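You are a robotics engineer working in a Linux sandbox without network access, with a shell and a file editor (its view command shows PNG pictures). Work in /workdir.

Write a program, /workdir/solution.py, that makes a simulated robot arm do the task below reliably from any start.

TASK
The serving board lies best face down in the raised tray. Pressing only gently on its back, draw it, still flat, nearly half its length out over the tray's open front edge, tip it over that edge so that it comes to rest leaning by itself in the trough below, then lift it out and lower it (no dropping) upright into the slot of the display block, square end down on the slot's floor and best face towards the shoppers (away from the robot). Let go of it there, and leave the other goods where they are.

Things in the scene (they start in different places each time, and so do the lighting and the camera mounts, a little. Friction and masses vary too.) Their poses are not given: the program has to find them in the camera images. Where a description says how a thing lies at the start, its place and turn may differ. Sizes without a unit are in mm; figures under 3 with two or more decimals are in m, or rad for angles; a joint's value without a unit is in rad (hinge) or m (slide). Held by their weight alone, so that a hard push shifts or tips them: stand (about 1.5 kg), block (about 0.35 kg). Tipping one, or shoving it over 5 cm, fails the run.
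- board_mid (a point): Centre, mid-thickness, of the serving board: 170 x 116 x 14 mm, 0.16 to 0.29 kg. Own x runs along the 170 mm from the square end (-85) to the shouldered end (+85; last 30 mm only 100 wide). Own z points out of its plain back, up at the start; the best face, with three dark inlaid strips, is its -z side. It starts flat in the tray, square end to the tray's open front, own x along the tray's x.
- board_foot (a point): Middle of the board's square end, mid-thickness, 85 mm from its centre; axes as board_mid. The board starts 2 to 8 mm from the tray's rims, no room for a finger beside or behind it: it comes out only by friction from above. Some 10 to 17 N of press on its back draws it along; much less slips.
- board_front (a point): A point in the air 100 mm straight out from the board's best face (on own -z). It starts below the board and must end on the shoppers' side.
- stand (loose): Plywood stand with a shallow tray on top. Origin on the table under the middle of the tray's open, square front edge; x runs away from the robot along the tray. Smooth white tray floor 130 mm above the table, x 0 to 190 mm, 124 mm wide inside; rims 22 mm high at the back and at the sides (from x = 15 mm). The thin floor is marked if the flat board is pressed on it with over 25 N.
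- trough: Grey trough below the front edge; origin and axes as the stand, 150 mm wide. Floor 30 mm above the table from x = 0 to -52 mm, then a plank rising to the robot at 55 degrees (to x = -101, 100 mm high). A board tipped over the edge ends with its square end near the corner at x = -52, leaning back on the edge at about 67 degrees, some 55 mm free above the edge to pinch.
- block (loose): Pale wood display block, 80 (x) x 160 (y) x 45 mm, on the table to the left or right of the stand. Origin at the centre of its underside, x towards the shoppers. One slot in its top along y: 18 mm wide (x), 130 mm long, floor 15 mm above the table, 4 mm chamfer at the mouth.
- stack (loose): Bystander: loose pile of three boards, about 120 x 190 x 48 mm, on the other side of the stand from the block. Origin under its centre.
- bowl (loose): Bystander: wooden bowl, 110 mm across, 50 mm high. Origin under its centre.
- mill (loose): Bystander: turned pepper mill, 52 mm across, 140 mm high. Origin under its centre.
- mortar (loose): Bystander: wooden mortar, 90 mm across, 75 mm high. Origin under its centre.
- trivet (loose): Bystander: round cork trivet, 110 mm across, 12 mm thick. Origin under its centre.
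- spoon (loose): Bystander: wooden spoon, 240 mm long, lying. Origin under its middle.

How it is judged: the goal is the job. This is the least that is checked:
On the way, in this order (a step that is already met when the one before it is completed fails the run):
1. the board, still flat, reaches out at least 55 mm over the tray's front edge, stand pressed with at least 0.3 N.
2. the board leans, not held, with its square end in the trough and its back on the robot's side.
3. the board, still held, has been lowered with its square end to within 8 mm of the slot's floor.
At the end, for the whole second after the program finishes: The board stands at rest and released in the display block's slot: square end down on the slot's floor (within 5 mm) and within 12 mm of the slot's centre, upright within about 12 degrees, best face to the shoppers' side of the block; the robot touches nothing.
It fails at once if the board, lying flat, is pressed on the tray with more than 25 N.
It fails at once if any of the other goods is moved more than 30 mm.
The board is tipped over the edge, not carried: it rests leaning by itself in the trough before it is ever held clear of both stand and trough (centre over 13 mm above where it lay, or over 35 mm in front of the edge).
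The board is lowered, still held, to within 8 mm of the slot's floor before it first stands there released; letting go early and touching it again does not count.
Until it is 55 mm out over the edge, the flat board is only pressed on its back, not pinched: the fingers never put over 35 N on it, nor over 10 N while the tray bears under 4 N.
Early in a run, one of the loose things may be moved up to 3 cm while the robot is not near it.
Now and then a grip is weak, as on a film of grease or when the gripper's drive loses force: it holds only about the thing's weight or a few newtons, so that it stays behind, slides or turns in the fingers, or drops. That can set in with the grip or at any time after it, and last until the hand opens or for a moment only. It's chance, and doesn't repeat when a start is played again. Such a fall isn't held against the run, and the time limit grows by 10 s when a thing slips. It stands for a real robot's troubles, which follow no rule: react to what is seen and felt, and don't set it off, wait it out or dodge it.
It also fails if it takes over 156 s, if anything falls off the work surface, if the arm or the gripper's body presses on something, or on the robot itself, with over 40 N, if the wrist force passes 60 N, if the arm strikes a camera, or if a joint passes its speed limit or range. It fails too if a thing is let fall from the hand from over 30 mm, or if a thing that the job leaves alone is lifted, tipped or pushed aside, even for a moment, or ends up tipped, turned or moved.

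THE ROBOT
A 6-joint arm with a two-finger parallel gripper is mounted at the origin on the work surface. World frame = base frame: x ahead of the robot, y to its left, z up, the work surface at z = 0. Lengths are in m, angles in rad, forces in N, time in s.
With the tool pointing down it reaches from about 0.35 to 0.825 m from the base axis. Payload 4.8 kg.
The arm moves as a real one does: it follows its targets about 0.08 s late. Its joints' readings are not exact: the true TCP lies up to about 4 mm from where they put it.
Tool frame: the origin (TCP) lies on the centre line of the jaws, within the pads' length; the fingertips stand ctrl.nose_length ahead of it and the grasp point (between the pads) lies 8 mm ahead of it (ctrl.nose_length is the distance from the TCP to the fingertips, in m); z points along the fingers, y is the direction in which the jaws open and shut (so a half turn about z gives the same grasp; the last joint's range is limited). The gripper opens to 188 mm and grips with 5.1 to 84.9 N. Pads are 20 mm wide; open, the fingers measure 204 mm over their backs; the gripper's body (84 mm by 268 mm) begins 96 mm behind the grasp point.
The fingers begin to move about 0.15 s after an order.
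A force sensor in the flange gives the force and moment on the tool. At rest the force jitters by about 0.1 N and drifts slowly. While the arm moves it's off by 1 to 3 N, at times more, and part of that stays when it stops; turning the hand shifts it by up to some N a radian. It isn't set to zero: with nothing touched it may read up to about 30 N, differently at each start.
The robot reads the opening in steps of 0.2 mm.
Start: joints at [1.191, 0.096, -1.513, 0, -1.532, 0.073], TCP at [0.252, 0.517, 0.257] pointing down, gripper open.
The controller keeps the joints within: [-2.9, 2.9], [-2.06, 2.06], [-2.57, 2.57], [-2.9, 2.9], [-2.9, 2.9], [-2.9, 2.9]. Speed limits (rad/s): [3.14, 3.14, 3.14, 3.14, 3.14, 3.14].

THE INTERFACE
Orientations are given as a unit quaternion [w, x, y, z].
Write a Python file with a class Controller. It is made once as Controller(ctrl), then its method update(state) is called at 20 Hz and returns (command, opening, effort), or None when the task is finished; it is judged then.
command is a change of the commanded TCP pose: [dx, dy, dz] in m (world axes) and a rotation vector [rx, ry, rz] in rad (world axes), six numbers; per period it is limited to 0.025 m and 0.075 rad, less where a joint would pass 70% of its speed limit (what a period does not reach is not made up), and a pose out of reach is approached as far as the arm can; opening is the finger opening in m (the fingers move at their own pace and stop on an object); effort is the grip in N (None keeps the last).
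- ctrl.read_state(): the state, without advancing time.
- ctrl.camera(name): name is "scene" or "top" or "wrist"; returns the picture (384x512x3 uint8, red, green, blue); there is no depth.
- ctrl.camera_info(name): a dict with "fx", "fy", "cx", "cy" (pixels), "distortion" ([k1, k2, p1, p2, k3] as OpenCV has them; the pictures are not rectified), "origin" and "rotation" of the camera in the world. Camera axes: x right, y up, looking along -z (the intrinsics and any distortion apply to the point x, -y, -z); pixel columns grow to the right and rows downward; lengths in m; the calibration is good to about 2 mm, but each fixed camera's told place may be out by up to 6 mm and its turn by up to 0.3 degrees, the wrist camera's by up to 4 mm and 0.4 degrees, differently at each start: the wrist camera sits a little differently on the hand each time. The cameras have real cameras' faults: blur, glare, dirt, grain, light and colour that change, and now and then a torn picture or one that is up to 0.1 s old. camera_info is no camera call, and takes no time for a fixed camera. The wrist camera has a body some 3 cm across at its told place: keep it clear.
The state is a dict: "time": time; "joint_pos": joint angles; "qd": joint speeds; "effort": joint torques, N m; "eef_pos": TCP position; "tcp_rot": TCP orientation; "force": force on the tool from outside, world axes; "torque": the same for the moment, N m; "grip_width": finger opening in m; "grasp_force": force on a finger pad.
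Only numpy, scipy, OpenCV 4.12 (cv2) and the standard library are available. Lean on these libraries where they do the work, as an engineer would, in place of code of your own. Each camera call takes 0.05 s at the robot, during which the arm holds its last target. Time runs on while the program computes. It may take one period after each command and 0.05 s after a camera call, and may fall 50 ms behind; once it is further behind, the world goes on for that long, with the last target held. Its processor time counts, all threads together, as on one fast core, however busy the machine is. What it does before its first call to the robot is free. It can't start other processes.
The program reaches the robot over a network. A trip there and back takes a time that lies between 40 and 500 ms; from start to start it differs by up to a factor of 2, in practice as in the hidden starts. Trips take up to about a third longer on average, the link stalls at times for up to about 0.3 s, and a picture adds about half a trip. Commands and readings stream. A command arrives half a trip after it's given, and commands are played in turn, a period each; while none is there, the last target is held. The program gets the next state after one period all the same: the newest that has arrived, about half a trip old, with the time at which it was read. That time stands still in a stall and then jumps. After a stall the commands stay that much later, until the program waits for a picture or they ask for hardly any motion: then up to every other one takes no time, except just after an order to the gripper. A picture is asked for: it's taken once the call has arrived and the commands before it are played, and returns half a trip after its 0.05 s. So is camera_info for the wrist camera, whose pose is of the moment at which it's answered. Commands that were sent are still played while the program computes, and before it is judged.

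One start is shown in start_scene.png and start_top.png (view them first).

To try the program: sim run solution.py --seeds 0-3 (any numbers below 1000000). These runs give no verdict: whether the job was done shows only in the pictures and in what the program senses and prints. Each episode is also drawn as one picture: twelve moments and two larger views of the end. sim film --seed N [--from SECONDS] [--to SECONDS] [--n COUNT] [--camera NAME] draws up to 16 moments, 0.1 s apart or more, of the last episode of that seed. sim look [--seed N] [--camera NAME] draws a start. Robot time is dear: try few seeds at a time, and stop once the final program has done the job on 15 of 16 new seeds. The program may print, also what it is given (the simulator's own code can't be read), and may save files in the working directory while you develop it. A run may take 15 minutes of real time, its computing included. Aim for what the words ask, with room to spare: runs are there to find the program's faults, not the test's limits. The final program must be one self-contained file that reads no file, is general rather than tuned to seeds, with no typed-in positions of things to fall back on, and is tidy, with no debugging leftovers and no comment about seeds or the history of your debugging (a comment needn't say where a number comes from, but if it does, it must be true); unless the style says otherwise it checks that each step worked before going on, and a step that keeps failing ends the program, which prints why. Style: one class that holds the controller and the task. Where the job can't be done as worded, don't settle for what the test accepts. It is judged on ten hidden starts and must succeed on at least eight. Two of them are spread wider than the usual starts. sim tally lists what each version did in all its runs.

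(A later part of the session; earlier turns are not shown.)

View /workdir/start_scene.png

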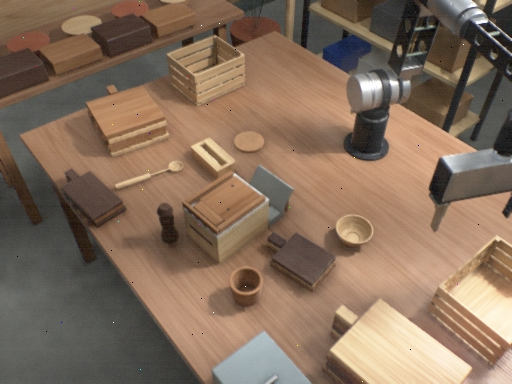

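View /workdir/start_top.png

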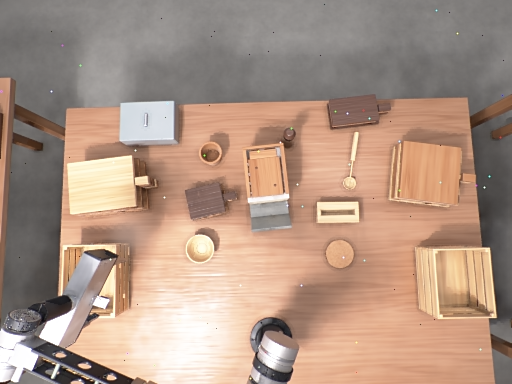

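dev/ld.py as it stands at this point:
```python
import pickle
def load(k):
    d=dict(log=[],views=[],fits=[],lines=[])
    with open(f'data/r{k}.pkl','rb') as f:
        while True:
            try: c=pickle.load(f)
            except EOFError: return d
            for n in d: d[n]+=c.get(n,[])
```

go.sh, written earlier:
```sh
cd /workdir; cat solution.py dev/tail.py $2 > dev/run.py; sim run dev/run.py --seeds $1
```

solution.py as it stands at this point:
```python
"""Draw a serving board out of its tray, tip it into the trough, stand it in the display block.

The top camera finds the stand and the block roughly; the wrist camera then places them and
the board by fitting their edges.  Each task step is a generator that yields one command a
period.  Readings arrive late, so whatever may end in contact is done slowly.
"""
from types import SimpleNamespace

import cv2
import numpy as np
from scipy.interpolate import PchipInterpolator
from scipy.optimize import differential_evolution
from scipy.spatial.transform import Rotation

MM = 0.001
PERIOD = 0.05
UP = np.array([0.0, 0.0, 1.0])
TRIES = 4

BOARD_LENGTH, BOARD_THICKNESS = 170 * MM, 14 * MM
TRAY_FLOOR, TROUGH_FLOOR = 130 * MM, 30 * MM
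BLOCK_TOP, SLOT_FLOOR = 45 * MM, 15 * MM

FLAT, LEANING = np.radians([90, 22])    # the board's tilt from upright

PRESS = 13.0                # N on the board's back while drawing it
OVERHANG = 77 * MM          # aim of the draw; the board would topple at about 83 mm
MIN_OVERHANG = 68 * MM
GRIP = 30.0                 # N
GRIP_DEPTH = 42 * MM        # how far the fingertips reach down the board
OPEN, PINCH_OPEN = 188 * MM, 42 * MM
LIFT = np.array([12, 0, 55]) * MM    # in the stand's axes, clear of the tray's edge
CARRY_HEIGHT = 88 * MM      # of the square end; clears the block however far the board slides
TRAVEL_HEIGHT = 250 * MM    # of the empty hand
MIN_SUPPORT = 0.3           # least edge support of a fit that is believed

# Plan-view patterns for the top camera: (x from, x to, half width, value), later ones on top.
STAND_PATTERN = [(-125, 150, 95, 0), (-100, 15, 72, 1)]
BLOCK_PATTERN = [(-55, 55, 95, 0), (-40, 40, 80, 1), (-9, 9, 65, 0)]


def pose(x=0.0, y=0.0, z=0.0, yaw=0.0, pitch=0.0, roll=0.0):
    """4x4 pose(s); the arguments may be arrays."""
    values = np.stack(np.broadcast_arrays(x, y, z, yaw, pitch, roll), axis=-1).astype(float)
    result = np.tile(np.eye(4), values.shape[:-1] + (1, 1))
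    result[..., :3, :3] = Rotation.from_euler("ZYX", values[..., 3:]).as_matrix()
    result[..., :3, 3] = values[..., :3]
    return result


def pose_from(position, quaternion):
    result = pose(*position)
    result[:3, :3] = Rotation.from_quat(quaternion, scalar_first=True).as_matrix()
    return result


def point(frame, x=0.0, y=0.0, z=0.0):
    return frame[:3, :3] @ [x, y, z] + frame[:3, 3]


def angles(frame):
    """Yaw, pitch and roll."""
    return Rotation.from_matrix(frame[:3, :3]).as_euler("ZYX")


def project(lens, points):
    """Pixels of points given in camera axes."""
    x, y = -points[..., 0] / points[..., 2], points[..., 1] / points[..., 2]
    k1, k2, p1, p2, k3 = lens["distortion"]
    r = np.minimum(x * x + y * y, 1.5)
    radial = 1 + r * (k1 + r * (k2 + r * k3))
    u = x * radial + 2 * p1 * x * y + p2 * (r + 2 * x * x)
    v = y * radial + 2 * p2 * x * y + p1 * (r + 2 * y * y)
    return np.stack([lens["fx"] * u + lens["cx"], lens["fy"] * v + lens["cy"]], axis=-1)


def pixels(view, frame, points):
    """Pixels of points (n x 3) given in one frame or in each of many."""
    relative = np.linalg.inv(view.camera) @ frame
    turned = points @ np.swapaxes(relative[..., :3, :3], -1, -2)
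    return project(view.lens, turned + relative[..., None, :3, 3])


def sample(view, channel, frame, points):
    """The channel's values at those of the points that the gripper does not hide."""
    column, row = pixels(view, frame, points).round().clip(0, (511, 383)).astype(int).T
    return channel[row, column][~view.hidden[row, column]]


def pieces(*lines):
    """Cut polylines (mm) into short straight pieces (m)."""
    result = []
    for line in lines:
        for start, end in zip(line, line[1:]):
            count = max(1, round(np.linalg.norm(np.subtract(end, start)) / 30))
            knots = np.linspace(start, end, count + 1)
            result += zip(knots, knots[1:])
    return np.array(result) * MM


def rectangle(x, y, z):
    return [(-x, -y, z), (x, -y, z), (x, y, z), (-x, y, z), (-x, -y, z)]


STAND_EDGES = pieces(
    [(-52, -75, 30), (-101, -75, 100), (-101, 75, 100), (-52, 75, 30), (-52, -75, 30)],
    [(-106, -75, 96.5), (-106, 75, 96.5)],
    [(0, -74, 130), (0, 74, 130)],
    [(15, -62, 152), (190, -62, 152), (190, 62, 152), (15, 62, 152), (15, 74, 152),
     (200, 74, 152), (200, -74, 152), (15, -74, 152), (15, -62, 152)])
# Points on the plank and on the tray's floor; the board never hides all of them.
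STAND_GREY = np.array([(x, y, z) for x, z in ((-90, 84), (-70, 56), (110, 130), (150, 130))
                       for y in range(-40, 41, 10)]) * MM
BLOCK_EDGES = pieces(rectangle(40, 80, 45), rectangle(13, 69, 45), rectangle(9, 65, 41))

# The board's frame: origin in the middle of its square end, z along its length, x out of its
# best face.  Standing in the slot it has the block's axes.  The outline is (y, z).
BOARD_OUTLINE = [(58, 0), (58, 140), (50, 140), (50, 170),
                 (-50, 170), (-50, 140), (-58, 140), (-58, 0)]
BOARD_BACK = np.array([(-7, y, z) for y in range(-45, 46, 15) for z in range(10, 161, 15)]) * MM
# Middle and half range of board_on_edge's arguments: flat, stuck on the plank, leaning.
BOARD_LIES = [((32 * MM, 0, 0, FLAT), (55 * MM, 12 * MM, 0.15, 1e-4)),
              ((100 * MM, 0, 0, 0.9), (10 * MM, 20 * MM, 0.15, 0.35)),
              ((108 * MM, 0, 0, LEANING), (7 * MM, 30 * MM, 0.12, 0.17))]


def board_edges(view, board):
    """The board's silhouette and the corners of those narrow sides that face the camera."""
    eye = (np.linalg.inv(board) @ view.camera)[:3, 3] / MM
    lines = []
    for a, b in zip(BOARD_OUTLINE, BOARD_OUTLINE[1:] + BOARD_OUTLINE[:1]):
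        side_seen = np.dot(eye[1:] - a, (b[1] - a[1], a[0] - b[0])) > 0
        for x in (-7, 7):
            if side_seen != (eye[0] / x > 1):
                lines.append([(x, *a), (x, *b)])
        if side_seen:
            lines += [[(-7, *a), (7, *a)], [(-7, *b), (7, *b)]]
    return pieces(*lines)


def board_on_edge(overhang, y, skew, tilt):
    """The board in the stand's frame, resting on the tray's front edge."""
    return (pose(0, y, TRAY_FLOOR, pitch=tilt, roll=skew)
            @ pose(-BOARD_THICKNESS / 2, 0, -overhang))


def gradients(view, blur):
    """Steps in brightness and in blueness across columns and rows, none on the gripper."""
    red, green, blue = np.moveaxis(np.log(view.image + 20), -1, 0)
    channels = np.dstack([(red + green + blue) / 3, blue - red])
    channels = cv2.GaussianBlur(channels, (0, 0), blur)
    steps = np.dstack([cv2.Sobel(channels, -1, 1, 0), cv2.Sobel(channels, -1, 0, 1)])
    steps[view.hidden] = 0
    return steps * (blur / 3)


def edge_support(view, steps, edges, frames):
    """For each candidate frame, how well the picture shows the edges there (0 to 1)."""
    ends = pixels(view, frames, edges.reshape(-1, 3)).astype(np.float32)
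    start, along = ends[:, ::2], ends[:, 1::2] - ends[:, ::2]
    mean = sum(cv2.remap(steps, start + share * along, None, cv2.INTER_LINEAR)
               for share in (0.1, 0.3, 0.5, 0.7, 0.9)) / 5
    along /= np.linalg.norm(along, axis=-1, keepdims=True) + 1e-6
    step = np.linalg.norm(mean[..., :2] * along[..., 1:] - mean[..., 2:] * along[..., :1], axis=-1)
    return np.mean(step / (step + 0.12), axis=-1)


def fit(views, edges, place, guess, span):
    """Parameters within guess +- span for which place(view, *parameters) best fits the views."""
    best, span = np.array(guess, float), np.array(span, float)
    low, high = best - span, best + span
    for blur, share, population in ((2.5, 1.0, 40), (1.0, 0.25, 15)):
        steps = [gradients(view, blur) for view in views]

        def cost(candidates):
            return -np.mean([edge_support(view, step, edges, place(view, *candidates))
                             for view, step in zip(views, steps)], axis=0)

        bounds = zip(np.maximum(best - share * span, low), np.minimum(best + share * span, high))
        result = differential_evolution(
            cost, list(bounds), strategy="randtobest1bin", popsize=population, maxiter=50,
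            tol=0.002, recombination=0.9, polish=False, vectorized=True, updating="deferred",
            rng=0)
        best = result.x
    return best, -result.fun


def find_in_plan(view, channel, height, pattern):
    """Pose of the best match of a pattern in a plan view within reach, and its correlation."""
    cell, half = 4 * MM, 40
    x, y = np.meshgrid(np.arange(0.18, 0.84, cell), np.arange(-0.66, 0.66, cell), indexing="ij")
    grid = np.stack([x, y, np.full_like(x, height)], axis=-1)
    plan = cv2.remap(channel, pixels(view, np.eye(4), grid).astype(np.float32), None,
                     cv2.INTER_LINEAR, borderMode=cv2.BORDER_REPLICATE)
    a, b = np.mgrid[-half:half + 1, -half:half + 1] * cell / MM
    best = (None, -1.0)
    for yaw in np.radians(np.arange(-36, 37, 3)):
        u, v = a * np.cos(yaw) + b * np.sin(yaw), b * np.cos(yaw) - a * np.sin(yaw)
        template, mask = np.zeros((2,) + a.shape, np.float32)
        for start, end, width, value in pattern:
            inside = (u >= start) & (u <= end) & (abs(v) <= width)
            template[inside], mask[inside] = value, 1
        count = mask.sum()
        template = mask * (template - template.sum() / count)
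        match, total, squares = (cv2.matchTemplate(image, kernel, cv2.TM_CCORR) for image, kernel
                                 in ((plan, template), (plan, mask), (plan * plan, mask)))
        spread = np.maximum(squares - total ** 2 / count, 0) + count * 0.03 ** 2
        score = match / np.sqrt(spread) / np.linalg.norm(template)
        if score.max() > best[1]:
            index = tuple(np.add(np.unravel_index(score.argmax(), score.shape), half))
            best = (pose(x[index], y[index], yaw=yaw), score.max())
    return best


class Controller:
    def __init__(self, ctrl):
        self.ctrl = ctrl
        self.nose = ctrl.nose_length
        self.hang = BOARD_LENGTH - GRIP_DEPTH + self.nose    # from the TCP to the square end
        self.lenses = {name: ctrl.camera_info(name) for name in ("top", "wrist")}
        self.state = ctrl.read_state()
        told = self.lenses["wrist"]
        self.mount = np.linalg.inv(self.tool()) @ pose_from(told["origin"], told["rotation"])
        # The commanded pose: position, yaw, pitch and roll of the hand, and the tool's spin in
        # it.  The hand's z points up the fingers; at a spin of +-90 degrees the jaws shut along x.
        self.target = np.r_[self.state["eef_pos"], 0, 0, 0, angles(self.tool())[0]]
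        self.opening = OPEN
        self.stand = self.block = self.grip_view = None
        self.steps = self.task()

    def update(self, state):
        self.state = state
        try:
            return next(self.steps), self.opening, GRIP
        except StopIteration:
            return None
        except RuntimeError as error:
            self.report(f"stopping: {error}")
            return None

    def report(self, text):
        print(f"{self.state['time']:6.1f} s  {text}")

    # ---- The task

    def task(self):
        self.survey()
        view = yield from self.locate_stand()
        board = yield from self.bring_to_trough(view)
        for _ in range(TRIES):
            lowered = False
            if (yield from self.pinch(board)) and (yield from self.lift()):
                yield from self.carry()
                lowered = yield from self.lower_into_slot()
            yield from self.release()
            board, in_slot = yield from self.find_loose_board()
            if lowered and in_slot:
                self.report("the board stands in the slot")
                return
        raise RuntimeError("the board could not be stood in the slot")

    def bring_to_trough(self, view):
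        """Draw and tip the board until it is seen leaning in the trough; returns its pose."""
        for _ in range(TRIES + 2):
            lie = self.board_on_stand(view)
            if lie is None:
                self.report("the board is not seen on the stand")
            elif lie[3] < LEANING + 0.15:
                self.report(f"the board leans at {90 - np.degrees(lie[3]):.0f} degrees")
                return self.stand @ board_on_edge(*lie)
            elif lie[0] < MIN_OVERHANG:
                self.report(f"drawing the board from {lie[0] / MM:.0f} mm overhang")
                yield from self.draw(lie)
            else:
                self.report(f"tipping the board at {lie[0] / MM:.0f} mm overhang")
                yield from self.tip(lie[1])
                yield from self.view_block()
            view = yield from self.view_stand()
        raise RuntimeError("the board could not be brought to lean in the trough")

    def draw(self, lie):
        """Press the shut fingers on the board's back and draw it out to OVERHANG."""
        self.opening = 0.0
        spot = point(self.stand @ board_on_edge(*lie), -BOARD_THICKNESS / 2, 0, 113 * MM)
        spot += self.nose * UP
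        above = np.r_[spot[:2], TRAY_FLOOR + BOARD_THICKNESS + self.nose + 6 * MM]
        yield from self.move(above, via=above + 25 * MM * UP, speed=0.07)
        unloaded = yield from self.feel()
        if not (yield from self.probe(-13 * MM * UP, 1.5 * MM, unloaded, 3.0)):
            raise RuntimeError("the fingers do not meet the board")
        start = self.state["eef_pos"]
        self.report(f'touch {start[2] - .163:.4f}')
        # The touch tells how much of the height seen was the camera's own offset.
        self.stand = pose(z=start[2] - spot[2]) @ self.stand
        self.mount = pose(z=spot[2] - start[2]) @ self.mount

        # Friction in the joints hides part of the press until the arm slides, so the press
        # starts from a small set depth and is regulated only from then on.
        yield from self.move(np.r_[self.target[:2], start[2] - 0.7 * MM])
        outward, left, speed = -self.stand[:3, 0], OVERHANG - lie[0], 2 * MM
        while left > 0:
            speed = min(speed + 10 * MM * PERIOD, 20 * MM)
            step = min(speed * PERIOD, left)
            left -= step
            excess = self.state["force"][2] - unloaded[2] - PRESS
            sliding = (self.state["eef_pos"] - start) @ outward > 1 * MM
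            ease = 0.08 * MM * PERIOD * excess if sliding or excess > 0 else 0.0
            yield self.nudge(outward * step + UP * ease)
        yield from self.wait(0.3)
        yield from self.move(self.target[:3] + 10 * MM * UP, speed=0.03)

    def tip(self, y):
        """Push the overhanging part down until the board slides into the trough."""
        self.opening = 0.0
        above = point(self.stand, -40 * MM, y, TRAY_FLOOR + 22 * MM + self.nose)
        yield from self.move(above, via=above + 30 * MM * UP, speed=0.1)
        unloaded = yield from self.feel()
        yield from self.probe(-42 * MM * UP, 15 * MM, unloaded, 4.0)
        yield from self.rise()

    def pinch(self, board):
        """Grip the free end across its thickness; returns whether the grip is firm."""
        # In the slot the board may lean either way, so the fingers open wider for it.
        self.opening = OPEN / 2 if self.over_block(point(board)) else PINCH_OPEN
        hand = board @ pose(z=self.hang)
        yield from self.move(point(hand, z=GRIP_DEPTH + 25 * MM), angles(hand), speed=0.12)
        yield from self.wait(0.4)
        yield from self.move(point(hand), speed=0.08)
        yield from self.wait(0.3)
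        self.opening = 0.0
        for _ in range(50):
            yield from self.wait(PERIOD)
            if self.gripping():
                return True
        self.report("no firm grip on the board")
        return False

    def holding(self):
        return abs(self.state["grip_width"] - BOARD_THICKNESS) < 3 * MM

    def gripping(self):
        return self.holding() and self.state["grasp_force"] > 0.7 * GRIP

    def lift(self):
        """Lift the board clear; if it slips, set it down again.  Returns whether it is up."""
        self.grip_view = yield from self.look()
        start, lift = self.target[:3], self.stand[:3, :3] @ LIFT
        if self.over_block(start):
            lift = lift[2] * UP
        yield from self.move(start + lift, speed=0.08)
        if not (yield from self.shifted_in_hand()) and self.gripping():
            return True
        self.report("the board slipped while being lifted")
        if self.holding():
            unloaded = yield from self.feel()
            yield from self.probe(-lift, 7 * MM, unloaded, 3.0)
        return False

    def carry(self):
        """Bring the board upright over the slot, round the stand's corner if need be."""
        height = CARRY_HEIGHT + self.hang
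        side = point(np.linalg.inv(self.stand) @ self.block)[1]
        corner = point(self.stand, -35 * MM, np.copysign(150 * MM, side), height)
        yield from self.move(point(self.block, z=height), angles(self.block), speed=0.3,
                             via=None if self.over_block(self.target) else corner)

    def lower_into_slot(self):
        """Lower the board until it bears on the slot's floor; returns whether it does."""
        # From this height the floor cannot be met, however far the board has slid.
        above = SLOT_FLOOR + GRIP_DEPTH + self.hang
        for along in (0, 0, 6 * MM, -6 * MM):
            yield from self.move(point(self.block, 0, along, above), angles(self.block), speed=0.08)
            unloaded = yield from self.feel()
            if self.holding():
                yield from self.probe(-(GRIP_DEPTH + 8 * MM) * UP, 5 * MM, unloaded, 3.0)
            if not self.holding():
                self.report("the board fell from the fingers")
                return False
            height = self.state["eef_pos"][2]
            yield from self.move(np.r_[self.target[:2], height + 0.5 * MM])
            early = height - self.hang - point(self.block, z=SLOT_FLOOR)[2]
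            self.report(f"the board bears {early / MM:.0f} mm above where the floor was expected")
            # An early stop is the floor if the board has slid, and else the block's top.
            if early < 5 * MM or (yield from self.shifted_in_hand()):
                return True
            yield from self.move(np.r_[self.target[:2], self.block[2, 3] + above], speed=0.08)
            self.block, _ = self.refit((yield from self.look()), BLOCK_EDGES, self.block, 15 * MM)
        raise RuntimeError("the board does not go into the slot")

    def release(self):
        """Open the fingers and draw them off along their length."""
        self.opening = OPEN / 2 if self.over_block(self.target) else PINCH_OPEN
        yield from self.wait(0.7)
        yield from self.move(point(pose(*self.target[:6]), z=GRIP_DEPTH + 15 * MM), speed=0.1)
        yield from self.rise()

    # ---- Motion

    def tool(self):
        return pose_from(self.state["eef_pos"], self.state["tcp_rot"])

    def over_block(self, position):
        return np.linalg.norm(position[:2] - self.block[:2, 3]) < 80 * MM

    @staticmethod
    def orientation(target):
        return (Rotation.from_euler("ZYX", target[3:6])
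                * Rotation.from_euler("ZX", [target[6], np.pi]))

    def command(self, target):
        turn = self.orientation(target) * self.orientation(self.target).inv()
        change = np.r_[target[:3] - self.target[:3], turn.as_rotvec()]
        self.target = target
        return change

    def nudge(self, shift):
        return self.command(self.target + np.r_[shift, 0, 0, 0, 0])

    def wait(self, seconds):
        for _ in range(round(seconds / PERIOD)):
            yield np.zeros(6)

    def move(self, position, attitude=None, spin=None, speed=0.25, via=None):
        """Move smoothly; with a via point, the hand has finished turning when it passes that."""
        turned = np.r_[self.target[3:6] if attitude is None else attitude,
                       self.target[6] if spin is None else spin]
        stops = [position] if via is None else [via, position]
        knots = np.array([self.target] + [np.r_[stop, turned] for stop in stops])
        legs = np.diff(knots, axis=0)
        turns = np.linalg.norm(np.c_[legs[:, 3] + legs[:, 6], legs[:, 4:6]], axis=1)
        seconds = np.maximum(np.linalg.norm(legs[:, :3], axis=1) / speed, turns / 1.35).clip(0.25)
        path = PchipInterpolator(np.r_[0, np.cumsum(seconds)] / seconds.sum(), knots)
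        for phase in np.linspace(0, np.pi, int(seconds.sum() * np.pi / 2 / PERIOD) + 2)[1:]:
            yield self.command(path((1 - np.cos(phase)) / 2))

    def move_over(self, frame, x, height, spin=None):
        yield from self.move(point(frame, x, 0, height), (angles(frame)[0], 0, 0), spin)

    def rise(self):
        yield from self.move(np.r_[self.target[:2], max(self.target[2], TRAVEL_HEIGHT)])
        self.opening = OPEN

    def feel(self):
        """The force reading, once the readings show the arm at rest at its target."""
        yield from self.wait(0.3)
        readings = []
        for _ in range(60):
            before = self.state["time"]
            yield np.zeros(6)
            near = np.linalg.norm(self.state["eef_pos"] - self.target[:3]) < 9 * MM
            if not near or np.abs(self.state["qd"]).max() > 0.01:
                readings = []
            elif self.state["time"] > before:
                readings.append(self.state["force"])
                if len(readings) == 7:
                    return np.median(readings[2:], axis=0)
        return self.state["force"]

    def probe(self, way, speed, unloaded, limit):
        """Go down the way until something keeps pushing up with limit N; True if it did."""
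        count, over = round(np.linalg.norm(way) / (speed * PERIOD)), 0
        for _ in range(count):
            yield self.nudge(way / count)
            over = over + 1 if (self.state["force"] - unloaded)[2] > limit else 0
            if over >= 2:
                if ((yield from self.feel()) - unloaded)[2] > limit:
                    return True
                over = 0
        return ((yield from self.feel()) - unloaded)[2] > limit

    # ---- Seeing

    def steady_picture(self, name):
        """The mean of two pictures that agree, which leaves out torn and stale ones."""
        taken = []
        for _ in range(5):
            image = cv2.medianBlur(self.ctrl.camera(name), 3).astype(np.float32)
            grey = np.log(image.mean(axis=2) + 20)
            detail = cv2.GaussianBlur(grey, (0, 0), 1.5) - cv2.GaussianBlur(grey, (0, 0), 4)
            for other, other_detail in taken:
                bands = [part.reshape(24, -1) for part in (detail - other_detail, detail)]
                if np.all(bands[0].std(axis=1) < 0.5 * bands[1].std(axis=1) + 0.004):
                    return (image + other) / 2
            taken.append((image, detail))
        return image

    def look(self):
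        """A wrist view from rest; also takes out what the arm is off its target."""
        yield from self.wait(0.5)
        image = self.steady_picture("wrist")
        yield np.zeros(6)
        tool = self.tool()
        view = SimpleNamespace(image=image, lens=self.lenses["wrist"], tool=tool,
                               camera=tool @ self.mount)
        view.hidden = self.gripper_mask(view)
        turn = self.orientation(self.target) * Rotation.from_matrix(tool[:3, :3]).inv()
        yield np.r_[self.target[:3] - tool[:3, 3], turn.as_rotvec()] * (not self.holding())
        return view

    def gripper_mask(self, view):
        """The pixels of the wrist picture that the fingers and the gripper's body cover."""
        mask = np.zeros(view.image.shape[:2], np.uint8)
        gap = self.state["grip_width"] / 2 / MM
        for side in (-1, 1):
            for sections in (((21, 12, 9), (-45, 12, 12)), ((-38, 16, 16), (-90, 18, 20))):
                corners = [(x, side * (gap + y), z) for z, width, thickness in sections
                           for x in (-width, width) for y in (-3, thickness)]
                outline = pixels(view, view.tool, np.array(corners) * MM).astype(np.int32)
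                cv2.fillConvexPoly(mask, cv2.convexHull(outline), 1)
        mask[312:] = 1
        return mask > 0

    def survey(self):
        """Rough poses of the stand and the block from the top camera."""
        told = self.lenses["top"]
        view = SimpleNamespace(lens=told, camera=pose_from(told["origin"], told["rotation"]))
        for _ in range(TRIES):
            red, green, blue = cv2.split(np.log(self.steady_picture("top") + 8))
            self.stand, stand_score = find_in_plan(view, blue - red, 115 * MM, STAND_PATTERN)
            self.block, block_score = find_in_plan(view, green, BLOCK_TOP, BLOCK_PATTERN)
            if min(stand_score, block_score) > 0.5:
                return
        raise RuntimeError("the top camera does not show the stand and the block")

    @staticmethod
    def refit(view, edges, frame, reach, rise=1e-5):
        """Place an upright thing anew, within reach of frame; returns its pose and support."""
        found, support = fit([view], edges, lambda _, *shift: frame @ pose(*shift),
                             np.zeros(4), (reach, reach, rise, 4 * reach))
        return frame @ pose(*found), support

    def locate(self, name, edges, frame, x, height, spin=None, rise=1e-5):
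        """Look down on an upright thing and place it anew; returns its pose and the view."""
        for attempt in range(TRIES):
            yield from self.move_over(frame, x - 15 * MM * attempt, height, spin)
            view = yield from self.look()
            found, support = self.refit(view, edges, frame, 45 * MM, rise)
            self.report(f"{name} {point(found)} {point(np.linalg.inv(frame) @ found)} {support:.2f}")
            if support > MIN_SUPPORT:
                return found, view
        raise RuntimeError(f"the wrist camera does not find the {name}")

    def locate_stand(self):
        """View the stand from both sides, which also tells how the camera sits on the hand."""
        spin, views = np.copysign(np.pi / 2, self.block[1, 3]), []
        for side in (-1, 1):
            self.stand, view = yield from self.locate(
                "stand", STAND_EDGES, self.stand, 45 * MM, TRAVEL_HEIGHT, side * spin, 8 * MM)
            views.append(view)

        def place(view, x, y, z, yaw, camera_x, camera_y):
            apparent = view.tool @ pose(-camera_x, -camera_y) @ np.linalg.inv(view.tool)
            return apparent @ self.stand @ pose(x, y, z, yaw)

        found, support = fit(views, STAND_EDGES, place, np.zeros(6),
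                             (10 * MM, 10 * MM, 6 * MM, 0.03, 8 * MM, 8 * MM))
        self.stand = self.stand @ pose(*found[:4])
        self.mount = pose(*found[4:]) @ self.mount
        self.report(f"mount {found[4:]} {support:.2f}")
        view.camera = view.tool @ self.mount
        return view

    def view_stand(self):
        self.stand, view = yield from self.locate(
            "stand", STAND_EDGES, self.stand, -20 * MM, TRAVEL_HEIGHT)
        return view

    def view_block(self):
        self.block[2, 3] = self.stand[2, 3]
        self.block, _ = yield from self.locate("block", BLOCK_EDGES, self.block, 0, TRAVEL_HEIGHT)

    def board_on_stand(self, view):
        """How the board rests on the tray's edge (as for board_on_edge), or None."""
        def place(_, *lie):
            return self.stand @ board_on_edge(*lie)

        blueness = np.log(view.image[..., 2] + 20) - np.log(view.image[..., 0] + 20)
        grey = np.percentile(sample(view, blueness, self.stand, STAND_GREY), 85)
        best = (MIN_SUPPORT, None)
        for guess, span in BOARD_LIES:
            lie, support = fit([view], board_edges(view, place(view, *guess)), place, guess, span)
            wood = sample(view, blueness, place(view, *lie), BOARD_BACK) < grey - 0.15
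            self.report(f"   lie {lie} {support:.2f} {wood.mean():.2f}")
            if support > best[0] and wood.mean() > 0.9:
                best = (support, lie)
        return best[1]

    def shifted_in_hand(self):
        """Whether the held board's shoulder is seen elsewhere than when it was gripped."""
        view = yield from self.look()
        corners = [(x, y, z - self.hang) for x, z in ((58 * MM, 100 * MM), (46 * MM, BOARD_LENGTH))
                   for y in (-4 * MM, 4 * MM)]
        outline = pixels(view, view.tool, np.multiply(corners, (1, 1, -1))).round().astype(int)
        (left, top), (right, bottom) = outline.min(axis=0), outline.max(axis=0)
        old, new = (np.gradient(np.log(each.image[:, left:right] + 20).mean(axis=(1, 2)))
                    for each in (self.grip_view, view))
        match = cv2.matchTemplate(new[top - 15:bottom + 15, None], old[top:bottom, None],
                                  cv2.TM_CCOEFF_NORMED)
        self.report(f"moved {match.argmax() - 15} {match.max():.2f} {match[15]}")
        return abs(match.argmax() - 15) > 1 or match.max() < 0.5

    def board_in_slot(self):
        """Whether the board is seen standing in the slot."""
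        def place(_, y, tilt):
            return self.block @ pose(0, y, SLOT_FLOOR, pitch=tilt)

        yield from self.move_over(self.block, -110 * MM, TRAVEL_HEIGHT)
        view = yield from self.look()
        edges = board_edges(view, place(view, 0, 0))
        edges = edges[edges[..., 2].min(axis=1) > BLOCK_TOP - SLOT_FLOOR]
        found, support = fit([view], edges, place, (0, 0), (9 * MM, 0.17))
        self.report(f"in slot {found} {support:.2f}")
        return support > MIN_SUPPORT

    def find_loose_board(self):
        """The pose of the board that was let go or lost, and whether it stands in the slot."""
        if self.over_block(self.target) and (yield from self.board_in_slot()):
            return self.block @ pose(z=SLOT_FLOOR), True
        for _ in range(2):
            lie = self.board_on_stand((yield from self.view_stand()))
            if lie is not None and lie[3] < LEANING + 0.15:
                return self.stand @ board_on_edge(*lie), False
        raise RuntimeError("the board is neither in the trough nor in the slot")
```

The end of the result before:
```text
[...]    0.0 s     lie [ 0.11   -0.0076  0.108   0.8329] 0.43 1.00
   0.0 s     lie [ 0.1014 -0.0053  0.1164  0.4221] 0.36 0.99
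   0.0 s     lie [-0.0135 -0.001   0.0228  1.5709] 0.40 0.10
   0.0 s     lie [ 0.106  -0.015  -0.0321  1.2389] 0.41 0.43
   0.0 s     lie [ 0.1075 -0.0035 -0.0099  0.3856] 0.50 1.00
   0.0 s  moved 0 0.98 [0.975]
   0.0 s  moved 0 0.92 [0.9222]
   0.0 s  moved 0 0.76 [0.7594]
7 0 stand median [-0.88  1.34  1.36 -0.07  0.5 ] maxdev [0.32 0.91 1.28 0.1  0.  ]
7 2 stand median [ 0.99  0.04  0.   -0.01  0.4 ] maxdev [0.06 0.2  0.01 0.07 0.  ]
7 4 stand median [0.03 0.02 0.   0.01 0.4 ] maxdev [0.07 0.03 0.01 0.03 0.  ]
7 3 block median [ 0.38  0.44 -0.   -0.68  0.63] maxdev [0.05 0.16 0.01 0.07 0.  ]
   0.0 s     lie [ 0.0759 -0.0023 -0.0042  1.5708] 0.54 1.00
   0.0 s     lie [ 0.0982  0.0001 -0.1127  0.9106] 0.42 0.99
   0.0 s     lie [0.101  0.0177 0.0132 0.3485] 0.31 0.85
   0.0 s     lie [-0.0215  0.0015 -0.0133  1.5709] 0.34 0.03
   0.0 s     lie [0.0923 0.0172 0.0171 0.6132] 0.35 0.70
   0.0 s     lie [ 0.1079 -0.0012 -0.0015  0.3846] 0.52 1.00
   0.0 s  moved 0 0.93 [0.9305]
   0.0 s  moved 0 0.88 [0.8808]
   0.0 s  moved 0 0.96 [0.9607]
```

```bash
cd /workdir; rm data/r4.pkl; touch data/x4; time bash dev/go.sh 100-103 | grep -v "   lie"
```

```text
seed 100: ran (79.39 s, 1.55 s of it while the program computed)
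  peaks (forces smoothed over 0.04 s; joint_speed as a share of its limit): {'wrist_N': 16.12, 'joint_speed': 0.43}
  printed:
    /workdir/data/r11.pkl
       8.2 s  stand [ 0.5605 -0.0018  0.    ] [0.0006 0.0021 0.    ] 0.63
      14.2 s  stand [ 0.5581  0.0035 -0.0012] [-0.002   0.0055 -0.0012] 0.62
      14.2 s  mount [ 0.0027 -0.0011] 0.62
      14.2 s  drawing the board from -17 mm overhang
      23.5 s  touch 0.0019
      33.2 s  stand [0.5596 0.0012 0.0019] [ 0.0003  0.0004 -0.    ] 0.51
      33.2 s  tipping the board at 77 mm overhang
      45.2 s  block [ 0.5412 -0.3099  0.0019] [0.0155 0.0206 0.    ] 0.70
      49.6 s  stand [0.5583 0.0011 0.0019] [-0.0013  0.0001 -0.    ] 0.51
      49.6 s  the board leans at 68 degrees
      59.3 s  moved 0 1.00 [0.9957]
      72.5 s  the board bears 2 mm above where the floor was expected
      77.5 s  in slot [-0.0009  0.0047] 0.39
      77.5 s  the board stands in the slot
    pictures 18 looks 8
seed 101: ran (75.74 s, 1.46 s of it while the program computed)
  peaks (forces smoothed over 0.04 s; joint_speed as a share of its limit): {'wrist_N': 16.48, 'joint_speed': 0.43}
  printed:
    /workdir/data/r9.pkl
       7.4 s  stand [0.577  0.0918 0.0015] [0.0006 0.0039 0.0015] 0.65
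      13.1 s  stand [0.5796 0.0881 0.001 ] [ 0.003  -0.0034 -0.0005] 0.64
      13.1 s  mount [ 0.0017 -0.0015] 0.64
      13.1 s  drawing the board from -18 mm overhang
      21.9 s  touch 0.0019
      32.1 s  stand [0.5782 0.0903 0.0019] [-0.      0.0002 -0.    ] 0.54
      32.1 s  tipping the board at 76 mm overhang
      42.8 s  block [0.555  0.3483 0.0019] [-0.0209  0.0025  0.    ] 0.71
      46.5 s  stand [0.5781 0.0907 0.0019] [-0.0001  0.0004  0.    ] 0.54
      46.5 s  the board leans at 68 degrees
      55.7 s  moved 0 0.97 [0.9651]
      69.2 s  the board bears -1 mm above where the floor was expected
      74.0 s  in slot [ 0.001  -0.0073] 0.47
      74.0 s  the board stands in the slot
    pictures 19 looks 8
seed 102: ran (56.17 s, 2.42 s of it while the program computed)
  peaks (forces smoothed over 0.04 s; joint_speed as a share of its limit): {'wrist_N': 15.34, 'joint_speed': 0.43}
  printed:
    /workdir/data/r8.pkl
       6.5 s  stand [ 0.513   0.1017 -0.0032] [ 0.0013 -0.0022 -0.0032] 0.56
      12.2 s  stand [ 0.5102  0.0985 -0.0033] [-0.0022 -0.0036 -0.0001] 0.56
      12.2 s  mount [-0.0019 -0.0011] 0.56
      12.2 s  drawing the board from -14 mm overhang
      20.7 s  touch 0.0018
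      29.7 s  stand [0.5119 0.1008 0.0018] [0.0001 0.0008 0.    ] 0.41
      29.7 s  tipping the board at 75 mm overhang
      40.8 s  block [ 0.4596 -0.1991  0.0018] [-0.033  -0.0037  0.    ] 0.57
      44.5 s  stand [0.5108 0.1006 0.0018] [-0.0011 -0.0003 -0.    ] 0.45
      44.5 s  the board is not seen on the stand
      46.9 s  stand [0.5103 0.101  0.0018] [-0.0005  0.0003  0.    ] 0.46
      46.9 s  the board is not seen on the stand
      49.5 s  stand [0.5106 0.1011 0.0018] [0.0003 0.0001 0.    ] 0.47
      49.5 s  the board is not seen on the stand
      52.0 s  stand [0.5106 0.101  0.0018] [ 0.     -0.0001  0.    ] 0.47
      52.0 s  the board is not seen on the stand
      54.5 s  stand [0.5106 0.101  0.0018] [-0.     -0.0001  0.    ] 0.46
      54.5 s  stopping: the board could not be brought to lean in the trough
    pictures 21 looks 9
seed 103: ran (84.88 s, 1.54 s of it while the program computed)
  peaks (forces smoothed over 0.04 s; joint_speed as a share of its limit): {'wrist_N': 16.42, 'joint_speed': 0.44}
  printed:
    /workdir/data/r10.pkl
       8.4 s  stand [ 0.4308 -0.1173 -0.0015] [-0.0032 -0.0129 -0.0015] 0.59
      14.4 s  stand [ 0.4374 -0.1211 -0.0005] [ 0.0059 -0.0048  0.001 ] 0.60
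      14.4 s  mount [ 0.0023 -0.0028] 0.59
      14.4 s  drawing the board from -17 mm overhang
      23.9 s  touch 0.0017
      34.5 s  stand [ 0.434  -0.119   0.0017] [-0.0001  0.0003 -0.    ] 0.46
      34.5 s  tipping the board at 74 mm overhang
      46.9 s  block [0.4325 0.1743 0.0017] [-0.0137 -0.0203 -0.    ] 0.72
      51.4 s  stand [ 0.4343 -0.1185  0.0017] [0.0004 0.0005 0.    ] 0.45
      51.4 s  the board leans at 68 degrees
      61.3 s  moved 0 0.97 [0.9665]
      76.9 s  the board bears -1 mm above where the floor was expected
      83.0 s  in slot [ 0.0019 -0.0107] 0.46
      83.0 s  the board stands in the slot
    pictures 21 looks 8
seed 100 drawn, picture: /workdir/pics/film_13_100.png
seed 101 drawn, picture: /workdir/pics/film_13_101.png
seed 102 drawn, picture: /workdir/pics/film_13_102.png
seed 103 drawn, picture: /workdir/pics/film_13_103.png
4 run

real	1m7.191s
user	0m0.035s
sys	0m0.013s
```

```bash
cd /workdir; python3 -c "
import sys;sys.path.insert(0,'dev')
from ld import load
for t,l in load(8)['lines']:
  if 'lie' in l and t<47: print(t,l)
import cv2,numpy as np
o=[]
d=load(8)
for im,hid,px,sup,t in [d['fits'][i] for i in (8,11,12,13,14,15)]+[load(k)['fits'][-1] for k in (9,10,11)]:
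    v=im[...,::-1].copy();v=cv2.resize(v,None,fx=2,fy=2,interpolation=cv2.INTER_CUBIC)
    for a,b in ((px+.5)*2-.5).reshape(-1,2,2): cv2.line(v,tuple((16*(a*.8+b*.2)).astype(int)),tuple((16*(b*.8+a*.2)).astype(int)),(255,0,0),1,cv2.LINE_AA,4)
    o.append(v[160:640,180:840])
cv2.imwrite('pics/m.png',np.vstack([np.hstack(o[i:i+3]) for i in (0,3,6)]))
"
```

View /workdir/pics/m.png

```text
12.2083    lie [-0.0139 -0.0036 -0.0131  1.5708] 0.67 1.00
12.2083    lie [ 0.0999 -0.015  -0.0386  1.2499] 0.34 0.27
12.2083    lie [ 0.1133 -0.0234  0.0682  0.3812] 0.39 0.01
29.675    lie [ 0.0753 -0.0041 -0.0064  1.5708] 0.57 1.00
29.675    lie [ 0.0986 -0.0051  0.0722  0.9226] 0.47 1.00
29.675    lie [ 0.102  -0.0167 -0.0197  0.4044] 0.37 0.92
44.4917    lie [-0.0075 -0.0023 -0.0079  1.5709] 0.45 0.10
44.4917    lie [ 0.1057 -0.0029 -0.0163  1.2188] 0.41 0.39
44.4917    lie [ 0.1069 -0.0039  0.0285  0.3893] 0.55 0.86
46.8833    lie [-0.0075 -0.0024 -0.0098  1.5709] 0.45 0.10
46.8833    lie [ 0.11   -0.0071 -0.0992  1.139 ] 0.37 0.40
46.8833    lie [ 0.1057 -0.004   0.0324  0.3864] 0.56 0.86
```

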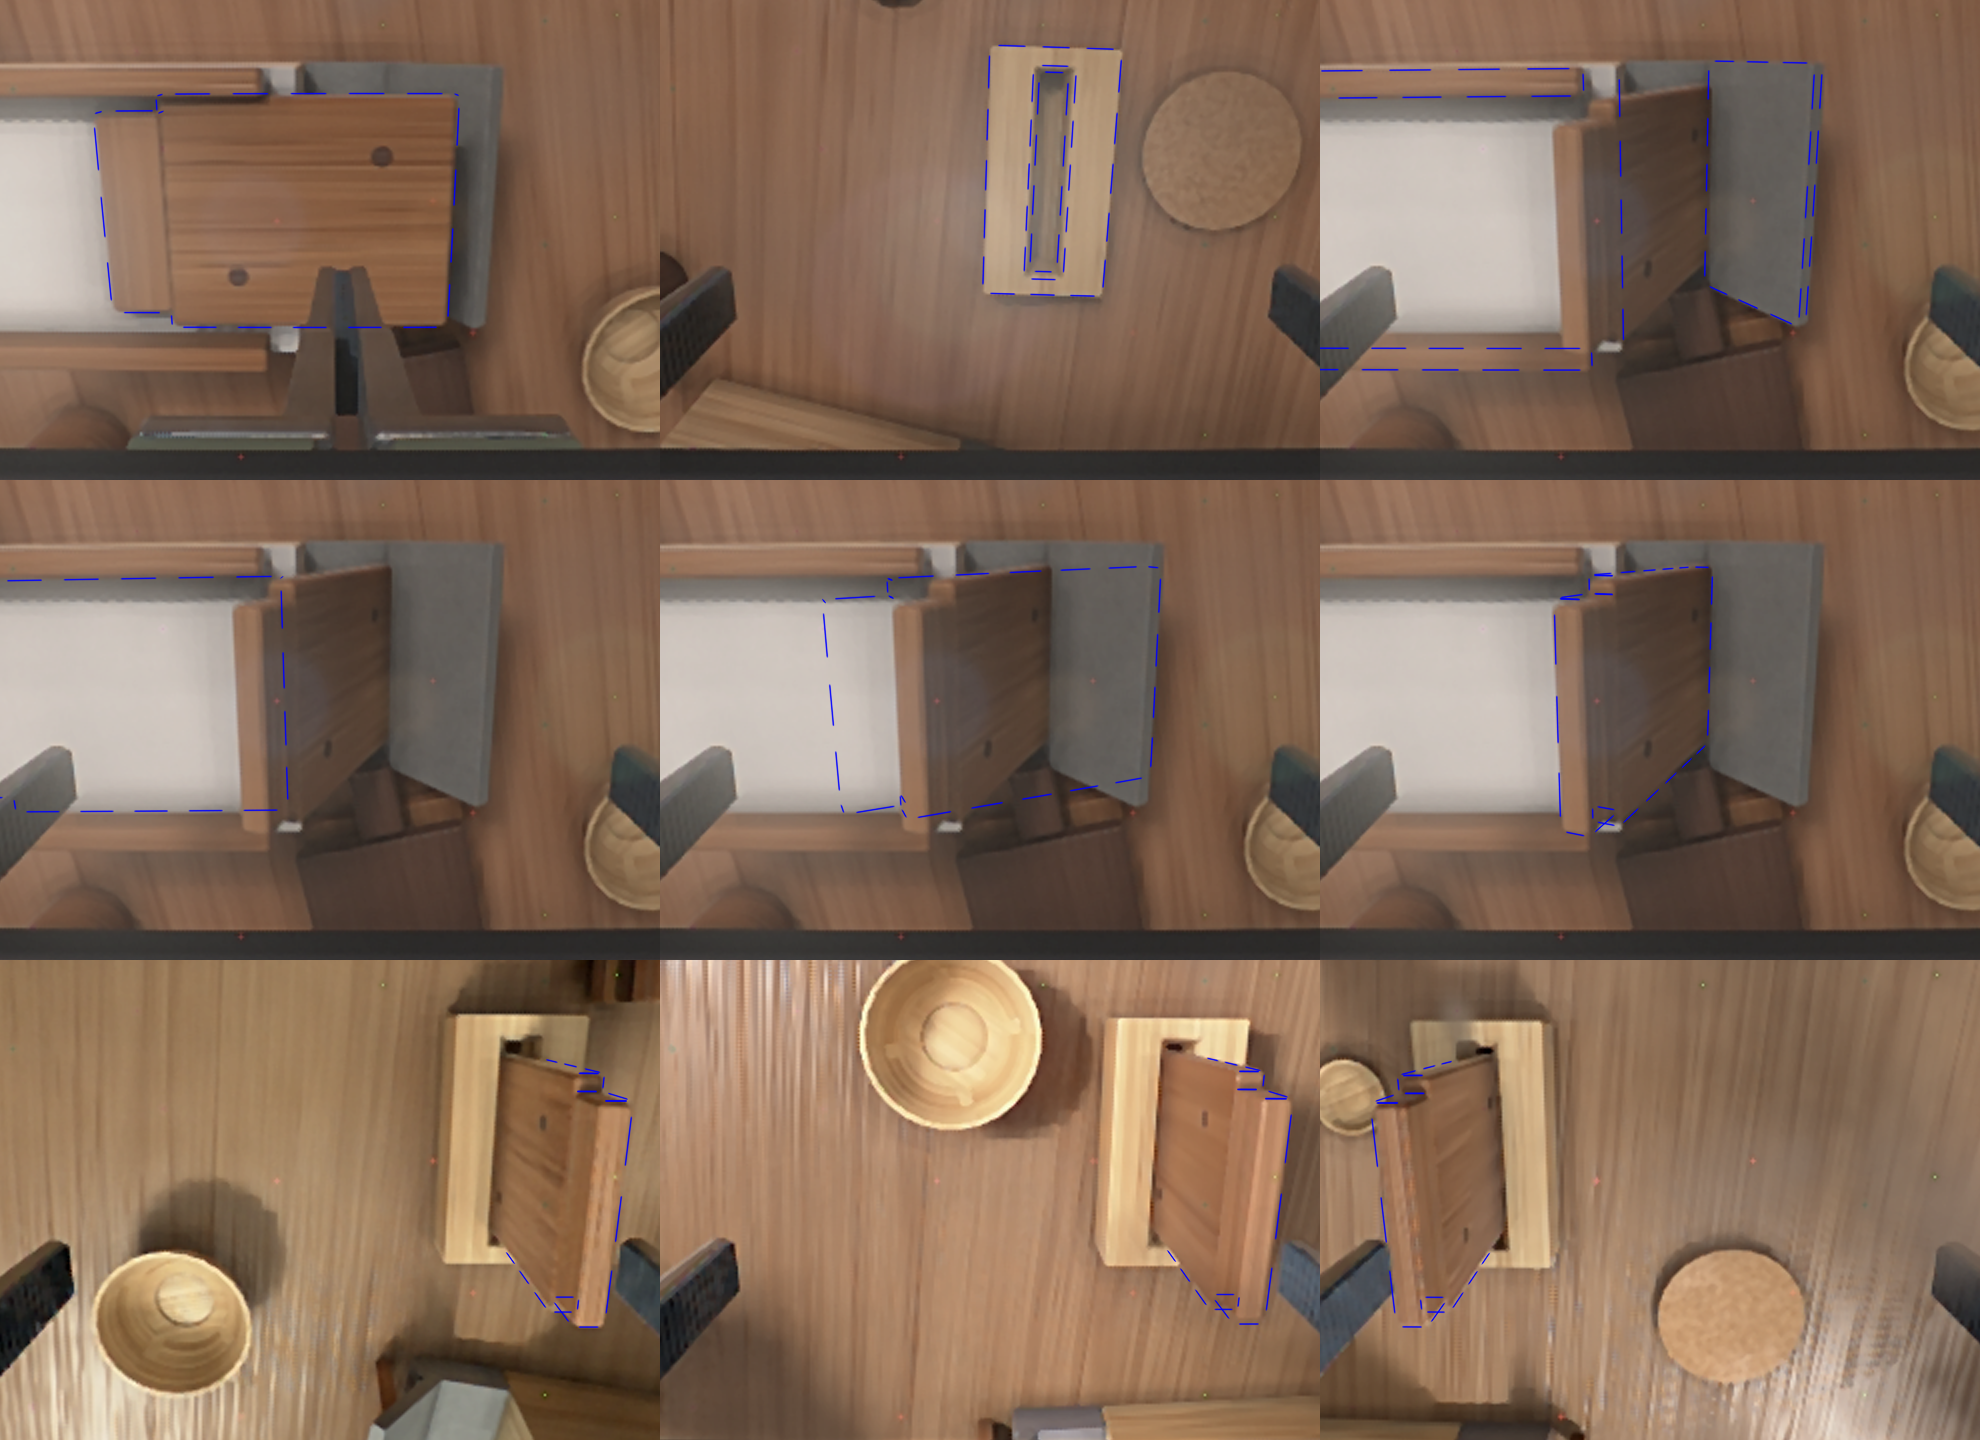

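```bash
cd /workdir; python3 - <<'E'
s=open('solution.py').read()
def sub(a,b,new):
    global s
    i=s.index(a);j=s.index(b,i) if b else len(s);s=s[:i]+new+s[j:]
def rep(a,b):
    global s
    assert a in s,a
    s=s.replace(a,b)
rep("(7 * MM, 30 * MM, 0.12, 0.17))","(4 * MM, 45 * MM, 1e-4, 0.17))")
rep("< grey - 0.15","< grey - 0.1")
rep("            if support > best[0] and wood.mean() > 0.9:\n                best = (support, lie)","            if support * wood.mean() > best[0]:\n                best = (support * wood.mean(), lie)")
rep("        for _ in range(TRIES + 2):\n            lie = self.board_on_stand(view)\n","        for _ in range(TRIES + 2):\n            lie, aside = self.board_on_stand(view), 0\n")
rep('''not seen on the stand")\n''','''not seen on the stand")\n                aside = 35 * MM\n''')
rep("            view = yield from self.view_stand()\n        raise","            view = yield from self.view_stand(aside)\n        raise")
rep("def view_stand(self):","def view_stand(self, aside):");rep("self.stand, -20 * MM, TRAVEL_HEIGHT)","self.stand, -20 * MM - aside, TRAVEL_HEIGHT)")
rep("        for _ in range(2):\n            lie = self.board_on_stand((yield from self.view_stand()))","        for aside in (0, 35 * MM):\n            lie = self.board_on_stand((yield from self.view_stand(aside)))")
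open('solution.py','w').write(s)
import sys;sys.path.insert(0,'dev')
from ld import load
import numpy as np
for k in (5,6,7,9,10,11):
    L=load(k)['log'];g=[(l[0]['grasp_force']) for l in L if abs(l[0]['grip_width']-.0138)<.0004 and l[2]==0];print(k,len(g),np.round(np.percentile(g,[0,1,5,50]),1))
E
cat > dev/inj2.py <<'E'
_C2 = Controller
class Controller(_C2):
    nl_ = 0; nc_ = 0; gap = None
    def update(s, st):
        r = super().update(st)
        if r is not None and s.gap:
            s.gap[0] -= 1
            if s.gap[0] < 0:
                r = (r[0], s.gap[2], r[2]); s.gap[1] -= 1
                if s.gap[1] == 0: s.gap = None
        return r
    def lift(s):
        s.nl_ += 1
        if s.nl_ == 1: s.gap = [22, 12, .0150]      # lets go part way up
        return (yield from super().lift())
    def lower_into_slot(s):
        s.nc_ += 1
        if s.nc_ == 1: s.gap = [0, 10, .0155]       # drops it over the slot
        return (yield from super().lower_into_slot())
E
bash dev/go.sh 102 dev/inj2.py
```

```text
5 299 [49.9 49.9 49.9 49.9]
6 359 [29.9 29.9 29.9 29.9]
7 357 [29.9 29.9 29.9 29.9]
9 317 [29.9 29.9 29.9 29.9]
10 358 [29.8 29.8 29.8 29.8]
11 311 [29.9 29.9 29.9 29.9]
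seed 102: ran (126.85 s, 1.72 s of it while the program computed)
  peaks (forces smoothed over 0.04 s; joint_speed as a share of its limit): {'wrist_N': 15.65, 'joint_speed': 0.45}
  printed:
    /workdir/data/r12.pkl
       6.5 s  stand [ 0.5129  0.1015 -0.0033] [ 0.0012 -0.0023 -0.0033] 0.56
      12.2 s  stand [ 0.5103  0.0986 -0.0035] [-0.0021 -0.0033 -0.0002] 0.55
      12.2 s  mount [-0.0017 -0.001 ] 0.55
      12.2 s     lie [-0.0136 -0.0041 -0.0168  1.5708] 0.65 1.00
      12.2 s     lie [ 0.0999 -0.0149 -0.0394  1.2498] 0.34 0.27
      12.2 s     lie [ 0.104  -0.0171 -0.      0.3506] 0.39 0.04
      12.2 s  drawing the board from -14 mm overhang
      20.8 s  touch 0.0018
      29.9 s  stand [0.5112 0.1004 0.0018] [-0.0005  0.0002  0.    ] 0.42
      29.9 s     lie [ 0.072  -0.0022 -0.0065  1.5708] 0.56 1.00
      29.9 s     lie [ 0.0945 -0.0046  0.0798  0.9009] 0.46 0.99
      29.9 s     lie [ 0.1048 -0.0168 -0.      0.3771] 0.36 0.92
      29.9 s  tipping the board at 72 mm overhang
      41.0 s  block [ 0.4596 -0.199   0.0018] [-0.033  -0.0036 -0.    ] 0.57
      44.7 s  stand [0.5106 0.1004 0.0018] [-0.0005  0.      0.    ] 0.45
      44.7 s     lie [-0.0073 -0.0016 -0.0042  1.5708] 0.44 0.10
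      44.7 s     lie [ 0.106  -0.0027 -0.0119  1.216 ] 0.41 0.43
      44.7 s     lie [ 0.1063 -0.0015  0.      0.3895] 0.51 0.96
      44.7 s  the board leans at 68 degrees
      53.2 s  moved -2 0.83 [-0.0827]
      53.2 s  the board slipped while being lifted
      66.0 s  stand [0.511  0.1006 0.0018] [0.0003 0.0003 0.    ] 0.47
      66.0 s     lie [-0.0072 -0.0019 -0.0061  1.5709] 0.44 0.10
      66.0 s     lie [ 0.1062 -0.0028 -0.0159  1.2171] 0.42 0.45
      66.0 s     lie [ 0.1056 -0.0014  0.      0.3775] 0.54 0.96
      74.5 s  moved 0 0.99 [0.9935]
      78.5 s  the board fell from the fingers
      83.6 s  in slot [ 0.009 -0.17 ] 0.37
      92.7 s  moved -6 0.89 [-0.1156]
      92.7 s  the board slipped while being lifted
     102.0 s  in slot [ 0.0073 -0.1376] 0.42
     111.3 s  moved -7 0.78 [0.0153]
     111.3 s  the board slipped while being lifted
     125.2 s  in slot [ 0.009  -0.1589] 0.36
     125.2 s  stopping: the board could not be stood in the slot
    pictures 38 looks 17
seed 102 drawn, picture: /workdir/pics/film_14_102.png
1 run
```

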